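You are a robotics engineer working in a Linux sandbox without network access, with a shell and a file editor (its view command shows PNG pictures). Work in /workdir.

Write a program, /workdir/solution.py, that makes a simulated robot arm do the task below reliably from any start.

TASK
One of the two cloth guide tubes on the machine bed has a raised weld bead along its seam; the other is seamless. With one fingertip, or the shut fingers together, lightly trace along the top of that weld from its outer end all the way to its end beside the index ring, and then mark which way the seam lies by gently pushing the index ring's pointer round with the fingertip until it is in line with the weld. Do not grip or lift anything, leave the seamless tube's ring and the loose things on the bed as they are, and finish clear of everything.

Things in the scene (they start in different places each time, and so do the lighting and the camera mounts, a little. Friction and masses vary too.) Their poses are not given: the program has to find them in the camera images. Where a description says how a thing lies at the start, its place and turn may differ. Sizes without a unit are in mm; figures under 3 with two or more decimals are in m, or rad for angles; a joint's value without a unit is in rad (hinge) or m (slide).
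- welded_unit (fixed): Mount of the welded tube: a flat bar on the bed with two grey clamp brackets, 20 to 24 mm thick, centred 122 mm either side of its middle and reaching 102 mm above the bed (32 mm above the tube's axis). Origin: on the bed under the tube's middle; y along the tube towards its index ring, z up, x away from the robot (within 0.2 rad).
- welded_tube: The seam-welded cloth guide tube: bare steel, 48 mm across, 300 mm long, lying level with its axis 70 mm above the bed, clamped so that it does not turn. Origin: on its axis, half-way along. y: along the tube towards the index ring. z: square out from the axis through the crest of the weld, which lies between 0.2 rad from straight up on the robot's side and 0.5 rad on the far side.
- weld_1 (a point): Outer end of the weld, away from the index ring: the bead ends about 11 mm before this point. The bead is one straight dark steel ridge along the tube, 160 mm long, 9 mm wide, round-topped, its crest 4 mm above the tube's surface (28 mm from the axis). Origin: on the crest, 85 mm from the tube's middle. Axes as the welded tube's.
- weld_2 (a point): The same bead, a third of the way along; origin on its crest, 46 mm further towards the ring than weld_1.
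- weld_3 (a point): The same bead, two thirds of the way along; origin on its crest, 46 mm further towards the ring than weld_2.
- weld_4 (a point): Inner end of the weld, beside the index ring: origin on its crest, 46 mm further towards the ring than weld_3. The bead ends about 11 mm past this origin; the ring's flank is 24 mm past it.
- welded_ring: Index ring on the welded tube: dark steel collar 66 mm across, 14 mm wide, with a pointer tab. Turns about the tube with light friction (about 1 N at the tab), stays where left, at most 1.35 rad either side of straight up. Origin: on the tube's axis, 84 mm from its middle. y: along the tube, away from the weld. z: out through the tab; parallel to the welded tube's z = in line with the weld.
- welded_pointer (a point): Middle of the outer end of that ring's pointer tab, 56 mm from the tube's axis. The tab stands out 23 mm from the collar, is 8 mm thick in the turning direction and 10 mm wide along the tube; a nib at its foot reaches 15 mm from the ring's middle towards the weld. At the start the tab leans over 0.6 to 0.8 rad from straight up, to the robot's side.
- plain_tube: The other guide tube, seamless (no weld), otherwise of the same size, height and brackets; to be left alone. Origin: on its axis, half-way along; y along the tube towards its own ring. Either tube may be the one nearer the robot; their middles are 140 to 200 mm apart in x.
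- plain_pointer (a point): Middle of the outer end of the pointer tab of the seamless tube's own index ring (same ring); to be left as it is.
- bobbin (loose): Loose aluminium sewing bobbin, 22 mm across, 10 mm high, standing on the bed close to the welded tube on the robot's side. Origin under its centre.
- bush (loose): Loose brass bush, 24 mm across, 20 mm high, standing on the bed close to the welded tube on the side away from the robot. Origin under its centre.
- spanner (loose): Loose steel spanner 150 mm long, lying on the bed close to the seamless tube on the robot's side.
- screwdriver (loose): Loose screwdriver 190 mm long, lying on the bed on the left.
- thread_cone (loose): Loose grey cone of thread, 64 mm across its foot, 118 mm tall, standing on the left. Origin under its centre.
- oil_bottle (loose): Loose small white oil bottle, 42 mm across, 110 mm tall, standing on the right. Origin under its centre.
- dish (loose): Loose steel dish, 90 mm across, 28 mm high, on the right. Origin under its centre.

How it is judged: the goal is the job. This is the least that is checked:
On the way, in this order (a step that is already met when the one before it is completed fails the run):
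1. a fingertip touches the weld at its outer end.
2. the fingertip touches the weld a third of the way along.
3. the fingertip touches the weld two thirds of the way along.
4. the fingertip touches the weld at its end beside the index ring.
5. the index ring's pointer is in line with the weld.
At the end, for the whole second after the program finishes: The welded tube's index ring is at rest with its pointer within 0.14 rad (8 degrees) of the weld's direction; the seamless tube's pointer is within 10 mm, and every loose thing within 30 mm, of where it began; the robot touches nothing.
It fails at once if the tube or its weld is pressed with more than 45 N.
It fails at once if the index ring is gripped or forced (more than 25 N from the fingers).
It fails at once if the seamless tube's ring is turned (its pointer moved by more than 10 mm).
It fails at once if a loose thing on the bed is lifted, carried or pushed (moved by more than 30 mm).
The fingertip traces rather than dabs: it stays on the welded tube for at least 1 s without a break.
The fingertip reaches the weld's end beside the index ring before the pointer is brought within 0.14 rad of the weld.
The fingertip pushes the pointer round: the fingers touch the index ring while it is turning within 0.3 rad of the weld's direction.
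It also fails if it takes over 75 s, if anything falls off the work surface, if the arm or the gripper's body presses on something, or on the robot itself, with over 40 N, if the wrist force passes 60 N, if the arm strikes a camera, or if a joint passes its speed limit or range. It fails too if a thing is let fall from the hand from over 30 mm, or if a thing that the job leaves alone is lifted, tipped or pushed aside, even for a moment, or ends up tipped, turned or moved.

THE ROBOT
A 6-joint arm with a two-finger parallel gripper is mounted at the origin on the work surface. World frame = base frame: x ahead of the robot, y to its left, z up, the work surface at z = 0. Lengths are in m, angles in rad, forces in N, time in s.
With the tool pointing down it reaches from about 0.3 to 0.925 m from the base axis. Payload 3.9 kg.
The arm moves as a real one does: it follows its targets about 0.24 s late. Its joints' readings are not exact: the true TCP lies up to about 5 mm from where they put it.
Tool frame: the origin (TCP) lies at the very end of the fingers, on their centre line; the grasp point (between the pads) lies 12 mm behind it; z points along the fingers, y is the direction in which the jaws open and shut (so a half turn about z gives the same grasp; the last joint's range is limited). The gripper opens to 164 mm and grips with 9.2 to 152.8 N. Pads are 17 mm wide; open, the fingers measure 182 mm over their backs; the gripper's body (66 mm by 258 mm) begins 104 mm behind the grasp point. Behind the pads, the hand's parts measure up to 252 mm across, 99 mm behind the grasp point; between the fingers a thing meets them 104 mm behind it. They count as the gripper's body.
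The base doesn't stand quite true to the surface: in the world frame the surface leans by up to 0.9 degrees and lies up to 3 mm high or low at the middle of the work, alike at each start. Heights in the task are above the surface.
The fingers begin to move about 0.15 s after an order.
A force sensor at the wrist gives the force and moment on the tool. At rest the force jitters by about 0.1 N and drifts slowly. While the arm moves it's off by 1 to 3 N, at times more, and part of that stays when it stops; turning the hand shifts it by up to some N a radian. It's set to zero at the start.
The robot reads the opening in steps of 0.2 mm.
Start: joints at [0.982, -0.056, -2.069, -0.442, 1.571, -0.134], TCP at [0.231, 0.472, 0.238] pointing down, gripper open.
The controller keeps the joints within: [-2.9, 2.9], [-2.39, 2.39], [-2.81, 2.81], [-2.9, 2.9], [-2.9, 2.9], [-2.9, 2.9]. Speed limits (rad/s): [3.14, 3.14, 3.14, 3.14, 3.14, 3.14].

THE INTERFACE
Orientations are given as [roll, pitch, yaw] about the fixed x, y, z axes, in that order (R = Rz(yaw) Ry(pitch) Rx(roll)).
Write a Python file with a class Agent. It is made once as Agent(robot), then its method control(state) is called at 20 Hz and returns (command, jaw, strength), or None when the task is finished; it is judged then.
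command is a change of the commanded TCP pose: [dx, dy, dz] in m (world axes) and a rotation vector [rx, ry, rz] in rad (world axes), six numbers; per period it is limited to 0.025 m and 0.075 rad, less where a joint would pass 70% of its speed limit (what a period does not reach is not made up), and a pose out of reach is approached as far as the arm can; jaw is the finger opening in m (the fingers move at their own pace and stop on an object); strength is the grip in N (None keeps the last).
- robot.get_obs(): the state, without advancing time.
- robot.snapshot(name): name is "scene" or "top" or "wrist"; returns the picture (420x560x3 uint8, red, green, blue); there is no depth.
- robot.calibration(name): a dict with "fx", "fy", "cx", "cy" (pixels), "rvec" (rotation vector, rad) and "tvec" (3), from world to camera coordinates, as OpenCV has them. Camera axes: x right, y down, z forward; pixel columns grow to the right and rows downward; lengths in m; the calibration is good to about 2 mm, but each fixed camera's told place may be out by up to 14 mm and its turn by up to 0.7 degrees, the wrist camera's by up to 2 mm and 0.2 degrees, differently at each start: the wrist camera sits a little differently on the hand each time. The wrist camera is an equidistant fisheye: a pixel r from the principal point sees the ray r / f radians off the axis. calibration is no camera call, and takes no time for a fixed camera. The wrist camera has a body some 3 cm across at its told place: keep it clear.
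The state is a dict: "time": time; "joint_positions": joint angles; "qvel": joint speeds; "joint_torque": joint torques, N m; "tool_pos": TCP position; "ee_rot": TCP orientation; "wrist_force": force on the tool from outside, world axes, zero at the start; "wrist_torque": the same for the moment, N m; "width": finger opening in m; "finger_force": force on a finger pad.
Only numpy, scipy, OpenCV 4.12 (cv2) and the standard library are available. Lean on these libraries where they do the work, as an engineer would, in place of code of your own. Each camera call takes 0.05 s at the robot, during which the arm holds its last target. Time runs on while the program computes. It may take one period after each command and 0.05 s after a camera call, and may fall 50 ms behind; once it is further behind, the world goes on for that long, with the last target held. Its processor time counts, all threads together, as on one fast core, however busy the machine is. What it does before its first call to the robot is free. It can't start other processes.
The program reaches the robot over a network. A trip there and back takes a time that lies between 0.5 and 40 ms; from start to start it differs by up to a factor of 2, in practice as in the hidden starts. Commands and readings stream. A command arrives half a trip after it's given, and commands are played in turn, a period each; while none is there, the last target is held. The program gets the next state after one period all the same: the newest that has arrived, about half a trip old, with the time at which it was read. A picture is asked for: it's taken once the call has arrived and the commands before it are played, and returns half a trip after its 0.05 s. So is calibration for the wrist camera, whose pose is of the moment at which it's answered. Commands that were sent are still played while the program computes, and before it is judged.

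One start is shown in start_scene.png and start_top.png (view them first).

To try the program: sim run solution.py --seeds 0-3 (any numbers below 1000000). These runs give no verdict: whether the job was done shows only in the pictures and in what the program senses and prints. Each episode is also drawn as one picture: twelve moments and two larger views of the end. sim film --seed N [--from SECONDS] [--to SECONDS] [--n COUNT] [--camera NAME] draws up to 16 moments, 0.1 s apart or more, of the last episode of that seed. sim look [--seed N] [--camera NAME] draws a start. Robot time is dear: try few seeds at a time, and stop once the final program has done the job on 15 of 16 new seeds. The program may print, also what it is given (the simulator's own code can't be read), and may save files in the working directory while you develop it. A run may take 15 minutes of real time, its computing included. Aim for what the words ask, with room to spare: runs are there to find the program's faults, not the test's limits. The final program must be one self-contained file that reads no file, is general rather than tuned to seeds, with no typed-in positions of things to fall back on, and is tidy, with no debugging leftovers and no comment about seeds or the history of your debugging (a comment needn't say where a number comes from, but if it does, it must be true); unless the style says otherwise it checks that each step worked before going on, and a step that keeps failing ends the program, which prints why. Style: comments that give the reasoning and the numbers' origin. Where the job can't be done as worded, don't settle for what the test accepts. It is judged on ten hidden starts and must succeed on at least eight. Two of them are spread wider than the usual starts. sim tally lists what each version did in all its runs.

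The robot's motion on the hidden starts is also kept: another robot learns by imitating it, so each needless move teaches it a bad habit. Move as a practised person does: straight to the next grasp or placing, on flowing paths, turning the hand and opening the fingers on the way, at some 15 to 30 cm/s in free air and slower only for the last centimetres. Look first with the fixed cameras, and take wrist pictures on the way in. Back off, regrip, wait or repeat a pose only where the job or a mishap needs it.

View /workdir/start_scene.png

View /workdir/start_top.png

```bash
cd /workdir; ls -la; sim --help; sim run --help; sim look --help; sim film --help; nproc; python3 -c "import scipy,numpy,cv2;print(scipy.__version__,numpy.__version__,cv2.__version__)"; python3 -c "import matplotlib"
```

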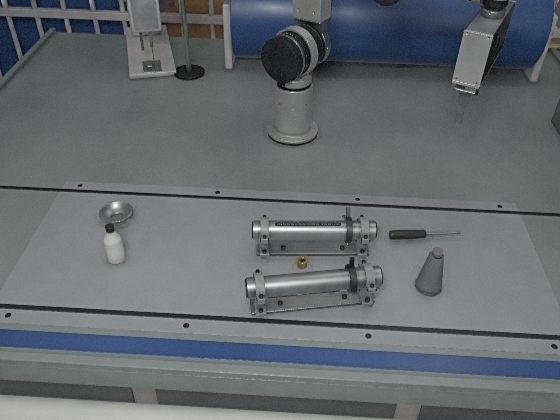

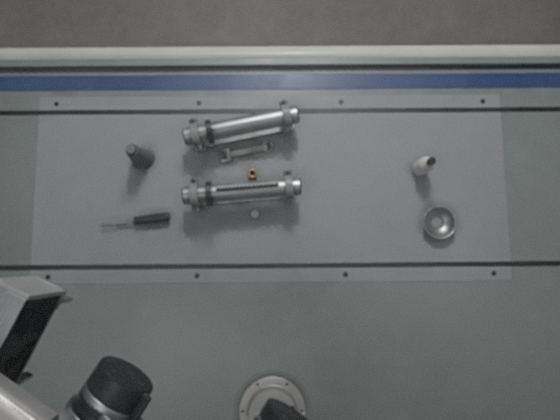

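```text
total 584
drwxr-xr-x  3 agent agent   4096 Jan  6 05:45 .
drwxr-xr-x 23 root  root    4096 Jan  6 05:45 ..
drwxr-xr-x  2 agent agent   4096 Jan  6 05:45 pics
-rw-r--r--  1 agent agent 303264 Jan  1  1970 start_scene.png
-rw-r--r--  1 agent agent 277969 Jan  1  1970 start_top.png
usage: sim [-h] {run,look,film,tally} ...

positional arguments:
  {run,look,film,tally}

options:
  -h, --help            show this help message and exit
usage: sim run [-h] [--seeds SEEDS] [--film] program

positional arguments:
  program

options:
  -h, --help     show this help message and exit
  --seeds SEEDS
  --film
usage: sim look [-h] [--seed SEED] [--camera CAMERA]

options:
  -h, --help       show this help message and exit
  --seed SEED
  --camera CAMERA
usage: sim film [-h] [--seed SEED] [--from START] [--to STOP] [--n N]
                [--camera CAMERA]

options:
  -h, --help       show this help message and exit
  --seed SEED
  --from START
  --to STOP
  --n N
  --camera CAMERA
4
1.16.1 2.3.5 4.12.0
Traceback (most recent call last):
  File "<string>", line 1, in <module>
    import matplotlib
ModuleNotFoundError: No module named 'matplotlib'
```

```bash
cd /workdir; for c in scene top wrist; do sim look --seed 1 --camera $c; done; sim look --seed 2; ls pics; sim tally
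```

```text
picture: /workdir/pics/look_1.png
picture: /workdir/pics/look_2.png
picture: /workdir/pics/look_3.png
picture: /workdir/pics/look_4.png
look_1.png
look_2.png
look_3.png
look_4.png
no runs yet
```

View /workdir/pics/look_1.png

View /workdir/pics/look_2.png

View /workdir/pics/look_3.png

View /workdir/pics/look_4.png

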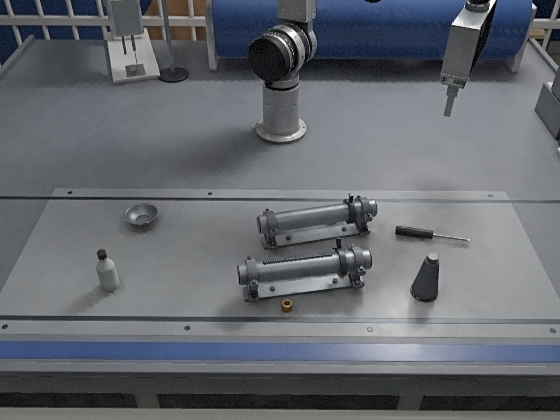

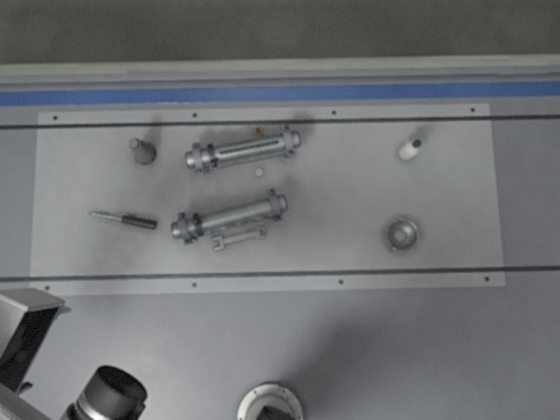

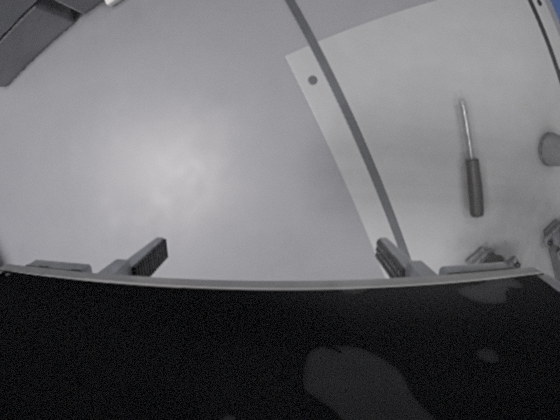

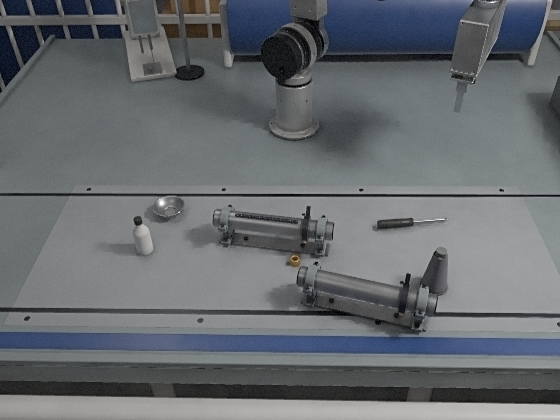

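```bash
cd /workdir; mkdir -p data; cat > probe0.py <<'E'
import numpy as np, cv2, pickle, os, time
class Agent:
    def __init__(s, robot):
        s.r=robot
    def control(s, st):
        d={'st':st}
        for n in ('scene','top','wrist'):
            d[n]=s.r.snapshot(n); d[n+'_c']=s.r.calibration(n)
        d['top2']=s.r.snapshot('top')
        k=str(int(d['top'].astype(np.int64).sum()))
        pickle.dump(d,open('/workdir/data/s_%s.pkl'%k,'wb'))
        print(k)
        print(st); 
        for n in ('scene','top','wrist'): print(n,d[n+'_c'])
        return None
E
time sim run probe0.py --seeds 0-7; ls data
```

```text
seed 0: ran (1.52 s)
  peaks (forces smoothed over 0.04 s; joint_speed as a share of its limit): {'wrist_N': 0.04, 'joint_speed': 0.0}
  printed:
    83979329
    {'time': 0.0, 'joint_positions': array([ 0.98178592, -0.05624326, -2.06893952, -0.4413715 ,  1.57079809,
           -0.1342309 ]), 'qvel': array([ 1.71312747e-03, -1.22110446e-03, -2.46015221e-03, -1.06258880e-03,
           -2.73798161e-03, -2.84325478e-05]), 'joint_torque': array([ 1.75609937e-01, -3.20059172e+01,  3.30847340e+01, -7.78111629e+00,
            1.17846389e-02,  4.07039424e-03]), 'tool_pos': array([0.23056378, 0.4715105 , 0.23835277]), 'ee_rot': array([-3.14152018e+00,  5.23436072e-04,  1.11601684e+00]), 'wrist_force': array([0., 0., 0.]), 'wrist_torque': array([-3.44680031e-05, -4.84975816e-04,  2.93366915e-04]), 'finger_force': 0.0, 'width': 0.164016}
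    scene {'fx': 552.5530720071991, 'fy': 552.5530720071991, 'cx': 280.51720545944505, 'cy': 214.33158277543416, 'rvec': array([ 1.68335685,  1.74751139, -0.7743084 ]), 'tvec': array([ 0.01609109, -0.27821597,  1.85929965])}
    top {'fx': 452.3217728582842, 'fy': 452.3217728582842, 'cx': 271.30716985348806, 'cy': 201.19434769329584, 'rvec': array([ 2.13695312, -2.16559317,  0.13819943]), 'tvec': array([-0.0139335 ,  0.56818198,  1.1673689 ])}
    wrist {'fx': 325.19226210127806, 'fy': 325.19226210127806, 'cx': 285.51563920135794, 'cy': 212.59772791996792, 'rvec': array([-2.82776999,  0.65599734,  0.08114862]), 'tvec': array([-0.01002635,  0.47847273,  0.60594106])}
seed 1: ran (1.52 s)
  peaks (forces smoothed over 0.04 s; joint_speed as a share of its limit): {'wrist_N': 0.04, 'joint_speed': 0.0}
  printed:
    80232346
    {'time': 0.0, 'joint_positions': array([ 0.98180026, -0.05623013, -2.06895951, -0.44138577,  1.57080214,
           -0.13419298]), 'qvel': array([-3.80609254e-04,  2.54833904e-04, -2.01359426e-03,  7.15085028e-05,
            3.08823414e-03,  2.61338238e-03]), 'joint_torque': array([ 1.77786253e-01, -3.20190774e+01,  3.30897011e+01, -7.77962589e+00,
            2.28746599e-02,  9.40177276e-03]), 'tool_pos': array([0.23055308, 0.47151013, 0.23833824]), 'ee_rot': array([-3.14151367e+00,  5.41587530e-04,  1.11599326e+00]), 'wrist_force': array([0., 0., 0.]), 'wrist_torque': array([0.00562115, 0.00374721, 0.00211811]), 'finger_force': 0.0, 'width': 0.164016}
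    scene {'fx': 552.5530720071991, 'fy': 552.5530720071991, 'cx': 280.51720545944505, 'cy': 214.33158277543416, 'rvec': array([ 1.69222232,  1.71774263, -0.77311908]), 'tvec': array([ 1.66691394e-04, -2.95603730e-01,  1.83751485e+00])}
    top {'fx': 452.3217728582842, 'fy': 452.3217728582842, 'cx': 271.30716985348806, 'cy': 201.19434769329584, 'rvec': array([ 2.11941016, -2.16373989,  0.13789073]), 'tvec': array([0.01435794, 0.55409053, 1.18001052])}
    wrist {'fx': 325.19226210127806, 'fy': 325.19226210127806, 'cx': 285.51563920135794, 'cy': 212.59772791996792, 'rvec': array([-2.82776999,  0.65599734,  0.08114862]), 'tvec': array([-0.01002716,  0.47847261,  0.60594123])}
seed 2: ran (1.52 s)
  peaks (forces smoothed over 0.04 s; joint_speed as a share of its limit): {'wrist_N': 0.04, 'joint_speed': 0.0}
  printed:
    76399227
    {'time': 0.0, 'joint_positions': array([ 0.98181955, -0.05622964, -2.06895029, -0.44137284,  1.57078655,
           -0.13418148]), 'qvel': array([-0.00075818, -0.00163552,  0.00249725,  0.00128993,  0.00162117,
           -0.00225473]), 'joint_torque': array([ 1.75645990e-01, -3.20279238e+01,  3.30843418e+01, -7.78131636e+00,
            1.26952784e-02, -7.17314398e-03]), 'tool_pos': array([0.23054808, 0.47151214, 0.23834012]), 'ee_rot': array([-3.14152857e+00,  5.47840292e-04,  1.11600105e+00]), 'wrist_force': array([0., 0., 0.]), 'wrist_torque': array([-8.62909607e-05,  8.16629629e-04,  6.15815056e-04]), 'finger_force': 0.0, 'width': 0.164016}
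    scene {'fx': 552.5530720071991, 'fy': 552.5530720071991, 'cx': 280.51720545944505, 'cy': 214.33158277543416, 'rvec': array([ 1.6957622 ,  1.74637133, -0.79848157]), 'tvec': array([ 0.03008592, -0.30334549,  1.85791819])}
    top {'fx': 452.3217728582842, 'fy': 452.3217728582842, 'cx': 271.30716985348806, 'cy': 201.19434769329584, 'rvec': array([ 2.17222956, -2.14123307,  0.17123851]), 'tvec': array([-0.02750015,  0.57258143,  1.19227294])}
    wrist {'fx': 325.19226210127806, 'fy': 325.19226210127806, 'cx': 285.51563920135794, 'cy': 212.59772791996792, 'rvec': array([-2.82776999,  0.65599734,  0.08114862]), 'tvec': array([-0.01002629,  0.47847308,  0.60594069])}
seed 3: ran (1.52 s)
  peaks (forces smoothed over 0.04 s; joint_speed as a share of its limit): {'wrist_N': 0.04, 'joint_speed': 0.0}
  printed:
    79488434
    {'time': 0.0, 'joint_positions': array([ 0.98180565, -0.05623222, -2.06896461, -0.44137447,  1.57082144,
           -0.13420053]), 'qvel': array([-0.00125679,  0.00123388,  0.00090323,  0.00189262, -0.00081154,
           -0.00154371]), 'joint_torque': array([ 1.67246297e-01, -3.20427866e+01,  3.30820809e+01, -7.77005710e+00,
            1.74311003e-02, -1.38316501e-03]), 'tool_pos': array([0.23054247, 0.47150989, 0.23833404]), 'ee_rot': array([-3.14149263e+00,  5.53189407e-04,  1.11600620e+00]), 'wrist_force': array([0., 0., 0.]), 'wrist_torque': array([-0.00442522,  0.00069311,  0.00337345]), 'finger_force': 0.0, 'width': 0.164016}
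    scene {'fx': 552.5530720071991, 'fy': 552.5530720071991, 'cx': 280.51720545944505, 'cy': 214.33158277543416, 'rvec': array([ 1.69695794,  1.74777603, -0.79289796]), 'tvec': array([ 0.03933014, -0.30905766,  1.85917922])}
    top {'fx': 452.3217728582842, 'fy': 452.3217728582842, 'cx': 271.30716985348806, 'cy': 201.19434769329584, 'rvec': array([ 2.18651963, -2.13639546,  0.10450179]), 'tvec': array([-0.01309321,  0.54395773,  1.20918958])}
    wrist {'fx': 325.19226210127806, 'fy': 325.19226210127806, 'cx': 285.51563920135794, 'cy': 212.59772791996792, 'rvec': array([-2.82776999,  0.65599734,  0.08114862]), 'tvec': array([-0.01002622,  0.47847255,  0.60594125])}
seed 4: ran (1.51 s)
  peaks (forces smoothed over 0.04 s; joint_speed as a share of its limit): {'wrist_N': 0.04, 'joint_speed': 0.0}
  printed:
    76741337
    {'time': 0.0, 'joint_positions': array([ 0.98180364, -0.05622952, -2.06895434, -0.44136298,  1.57080513,
           -0.13420151]), 'qvel': array([-0.00013181,  0.00043807, -0.00028931, -0.00115396, -0.00161086,
            0.00069178]), 'joint_torque': array([ 1.73895770e-01, -3.20357105e+01,  3.30820359e+01, -7.77733651e+00,
            3.72006934e-03, -5.43581942e-03]), 'tool_pos': array([0.23054816, 0.47150757, 0.23833566]), 'ee_rot': array([-3.14150826e+00,  5.59252259e-04,  1.11600517e+00]), 'wrist_force': array([0., 0., 0.]), 'wrist_torque': array([ 0.000785  , -0.00146821,  0.0068705 ]), 'finger_force': 0.0, 'width': 0.164016}
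    scene {'fx': 552.5530720071991, 'fy': 552.5530720071991, 'cx': 280.51720545944505, 'cy': 214.33158277543416, 'rvec': array([ 1.68397801,  1.72505152, -0.80839624]), 'tvec': array([ 0.00666792, -0.25487589,  1.86874843])}
    top {'fx': 452.3217728582842, 'fy': 452.3217728582842, 'cx': 271.30716985348806, 'cy': 201.19434769329584, 'rvec': array([ 2.14223532, -2.13099491,  0.1309169 ]), 'tvec': array([-0.00189225,  0.55927083,  1.17857247])}
    wrist {'fx': 325.19226210127806, 'fy': 325.19226210127806, 'cx': 285.51563920135794, 'cy': 212.59772791996792, 'rvec': array([-2.82776999,  0.65599734,  0.08114862]), 'tvec': array([-0.01002785,  0.47847254,  0.60594132])}
seed 5: ran (1.52 s)
  peaks (forces smoothed over 0.04 s; joint_speed as a share of its limit): {'wrist_N': 0.04, 'joint_speed': 0.0}
  printed:
    75853256
    {'time': 0.0, 'joint_positions': array([ 0.98180673, -0.05624472, -2.06895807, -0.44139633,  1.57080786,
           -0.13421952]), 'qvel': array([ 1.02181228e-03,  2.91649088e-03, -9.04212496e-04, -2.50482134e-03,
            7.19724852e-04, -7.60372086e-05]), 'joint_torque': array([ 1.74888463e-01, -3.20541042e+01,  3.30719838e+01, -7.77271089e+00,
            1.02649197e-03,  4.72836261e-03]), 'tool_pos': array([0.23055102, 0.47151624, 0.23834896]), 'ee_rot': array([-3.14151155e+00,  5.14461413e-04,  1.11602627e+00]), 'wrist_force': array([0., 0., 0.]), 'wrist_torque': array([-0.0066121 , -0.00232555, -0.0005641 ]), 'finger_force': 0.0, 'width': 0.164016}
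    scene {'fx': 552.5530720071991, 'fy': 552.5530720071991, 'cx': 280.51720545944505, 'cy': 214.33158277543416, 'rvec': array([ 1.66679995,  1.75810778, -0.78390627]), 'tvec': array([ 0.04584353, -0.28558673,  1.85697982])}
    top {'fx': 452.3217728582842, 'fy': 452.3217728582842, 'cx': 271.30716985348806, 'cy': 201.19434769329584, 'rvec': array([ 2.13753751, -2.18271031,  0.15340371]), 'tvec': array([-0.00725509,  0.5523004 ,  1.17508515])}
    wrist {'fx': 325.19226210127806, 'fy': 325.19226210127806, 'cx': 285.51563920135794, 'cy': 212.59772791996792, 'rvec': array([-2.82776999,  0.65599734,  0.08114862]), 'tvec': array([-0.0100257 ,  0.47847311,  0.60594064])}
seed 6: ran (1.52 s)
  peaks (forces smoothed over 0.04 s; joint_speed as a share of its limit): {'wrist_N': 0.04, 'joint_speed': 0.0}
  printed:
    75701022
    {'time': 0.0, 'joint_positions': array([ 0.98178464, -0.05624708, -2.06895859, -0.44138062,  1.57078178,
           -0.13418395]), 'qvel': array([-0.00143768,  0.00233151,  0.00079493, -0.00139302, -0.0011834 ,
            0.00091766]), 'joint_torque': array([ 1.70775050e-01, -3.20367698e+01,  3.30836778e+01, -7.76793163e+00,
            2.22999810e-02,  4.54367925e-03]), 'tool_pos': array([0.23056531, 0.47150261, 0.23834641]), 'ee_rot': array([-3.14153555e+00,  5.31702000e-04,  1.11596861e+00]), 'wrist_force': array([0., 0., 0.]), 'wrist_torque': array([ 0.00081783, -0.00442493,  0.00305115]), 'finger_force': 0.0, 'width': 0.164016}
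    scene {'fx': 552.5530720071991, 'fy': 552.5530720071991, 'cx': 280.51720545944505, 'cy': 214.33158277543416, 'rvec': array([ 1.69624337,  1.74354557, -0.77586319]), 'tvec': array([ 0.01322418, -0.29546317,  1.85507716])}
    top {'fx': 452.3217728582842, 'fy': 452.3217728582842, 'cx': 271.30716985348806, 'cy': 201.19434769329584, 'rvec': array([ 2.17717755, -2.14290901,  0.1295025 ]), 'tvec': array([-0.03460985,  0.56416234,  1.18600744])}
    wrist {'fx': 325.19226210127806, 'fy': 325.19226210127806, 'cx': 285.51563920135794, 'cy': 212.59772791996792, 'rvec': array([-2.82776999,  0.65599734,  0.08114862]), 'tvec': array([-0.01002695,  0.47847249,  0.60594134])}
seed 7: ran (1.52 s)
  peaks (forces smoothed over 0.04 s; joint_speed as a share of its limit): {'wrist_N': 0.04, 'joint_speed': 0.0}
  printed:
    81384411
    {'time': 0.0, 'joint_positions': array([ 0.98178989, -0.05622903, -2.06896164, -0.44140184,  1.57080525,
           -0.13421488]), 'qvel': array([-0.00100826, -0.00016452,  0.00073186,  0.00047019,  0.00229713,
           -0.00177857]), 'joint_torque': array([ 1.73635178e-01, -3.20254548e+01,  3.30755434e+01, -7.75836066e+00,
            5.00539100e-03, -1.39007410e-02]), 'tool_pos': array([0.23055934, 0.4715115 , 0.23834009]), 'ee_rot': array([-3.14151230e+00,  5.28443229e-04,  1.11600479e+00]), 'wrist_force': array([0., 0., 0.]), 'wrist_torque': array([ 0.00521444, -0.00181753, -0.00481451]), 'finger_force': 0.0, 'width': 0.164016}
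    scene {'fx': 552.5530720071991, 'fy': 552.5530720071991, 'cx': 280.51720545944505, 'cy': 214.33158277543416, 'rvec': array([ 1.71235875,  1.71103738, -0.80136304]), 'tvec': array([ 0.01578673, -0.28248987,  1.82830771])}
    top {'fx': 452.3217728582842, 'fy': 452.3217728582842, 'cx': 271.30716985348806, 'cy': 201.19434769329584, 'rvec': array([ 2.16653778, -2.09808114,  0.14078035]), 'tvec': array([-0.01525518,  0.55884276,  1.16144201])}
    wrist {'fx': 325.19226210127806, 'fy': 325.19226210127806, 'cx': 285.51563920135794, 'cy': 212.59772791996792, 'rvec': array([-2.82776999,  0.65599734,  0.08114862]), 'tvec': array([-0.0100285 ,  0.47847195,  0.60594197])}
8 run
s_75701022.pkl
s_75853256.pkl
s_76399227.pkl
s_76741337.pkl
s_79488434.pkl
s_80232346.pkl
s_81384411.pkl
s_83979329.pkl

real	0m9.044s
user	0m0.030s
sys	0m0.004s
```

```bash
cd /workdir/data; i=0; for k in 83979329 80232346 76399227 79488434 76741337 75853256 75701022 81384411; do mv s_$k.pkl s$i.pkl; i=$((i+1)); done; cd ..
cat > v0.py <<'E'
import numpy as np, cv2, pickle
from scipy.spatial.transform import Rotation as R
np.set_printoptions(precision=4,suppress=True)
def ortho(img,c,z,res=0.0012):
    xs=np.arange(0.88,0.40,-res); ys=np.arange(0.35,-0.25,-res)
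    X,Y=np.meshgrid(xs,ys,indexing='ij')
    P=np.stack([X,Y,0*X+z],-1)@R.from_rotvec(c['rvec']).as_matrix().T+c['tvec']
    return cv2.remap(img,(P[...,0]/P[...,2]*c['fx']+c['cx']).astype('f4'),(P[...,1]/P[...,2]*c['fy']+c['cy']).astype('f4'),cv2.INTER_CUBIC)
for h in range(2):
  rows=[]
  for i in range(4*h,4*h+4):
    d=pickle.load(open(f'data/s{i}.pkl','rb'))
    rows.append(np.vstack([ortho(d[n],d[n+'_c'],0.07) for n in('top','scene')]))
    for n in ('top','scene','wrist'):
        c=d[n+'_c'];Rc=R.from_rotvec(c['rvec']).as_matrix(); print(n,-Rc.T@c['tvec'],end=' ')
    print()
  cv2.imwrite(f'pics/o{h}.png',np.hstack(rows)[...,::-1])
Rt=R.from_euler('xyz',d['st']['ee_rot']).as_matrix()
print(Rt.T@(-Rc.T@c['tvec']-d['st']['tool_pos'])); print(Rt.T@Rc.T); print(Rt)
E
python3 v0.py
```

View /workdir/pics/o0.png

View /workdir/pics/o1.png

```text
top [ 0.4092 -0.025   1.2319] scene [1.5815 0.0136 1.0166] wrist [0.2781 0.5438 0.4724] 
top [ 0.3817 -0.0115  1.2465] scene [ 1.5881 -0.0052  0.9705] wrist [0.2781 0.5438 0.4724] 
top [0.4001 0.0016 1.261 ] scene [1.5984 0.0263 0.9946] wrist [0.2781 0.5438 0.4724] 
top [ 0.4122 -0.0147  1.2602] scene [1.6002 0.0127 0.9964] wrist [0.2781 0.5438 0.4724] 
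top [ 0.3844 -0.0257  1.2463] scene [1.5969 0.0353 1.003 ] wrist [0.2781 0.5438 0.4724] 
top [ 0.3959 -0.0022  1.2366] scene [1.5917 0.0066 0.9992] wrist [0.2781 0.5438 0.4724] 
top [ 0.4195 -0.0262  1.2448] scene [1.5851 0.0146 1.008 ] wrist [0.2781 0.5438 0.4724] 
top [ 0.3766 -0.025   1.2325] scene [1.5739 0.0033 0.9724] wrist [0.2781 0.5438 0.4724] 
[ 0.0857  0.011  -0.2341]
[[-0.0012 -0.9705 -0.2411]
 [ 1.     -0.001  -0.0007]
 [ 0.0004 -0.2411  0.9705]]
[[ 0.4393  0.8984 -0.0003]
 [ 0.8984 -0.4393 -0.0004]
 [-0.0005 -0.0001 -1.    ]]
```

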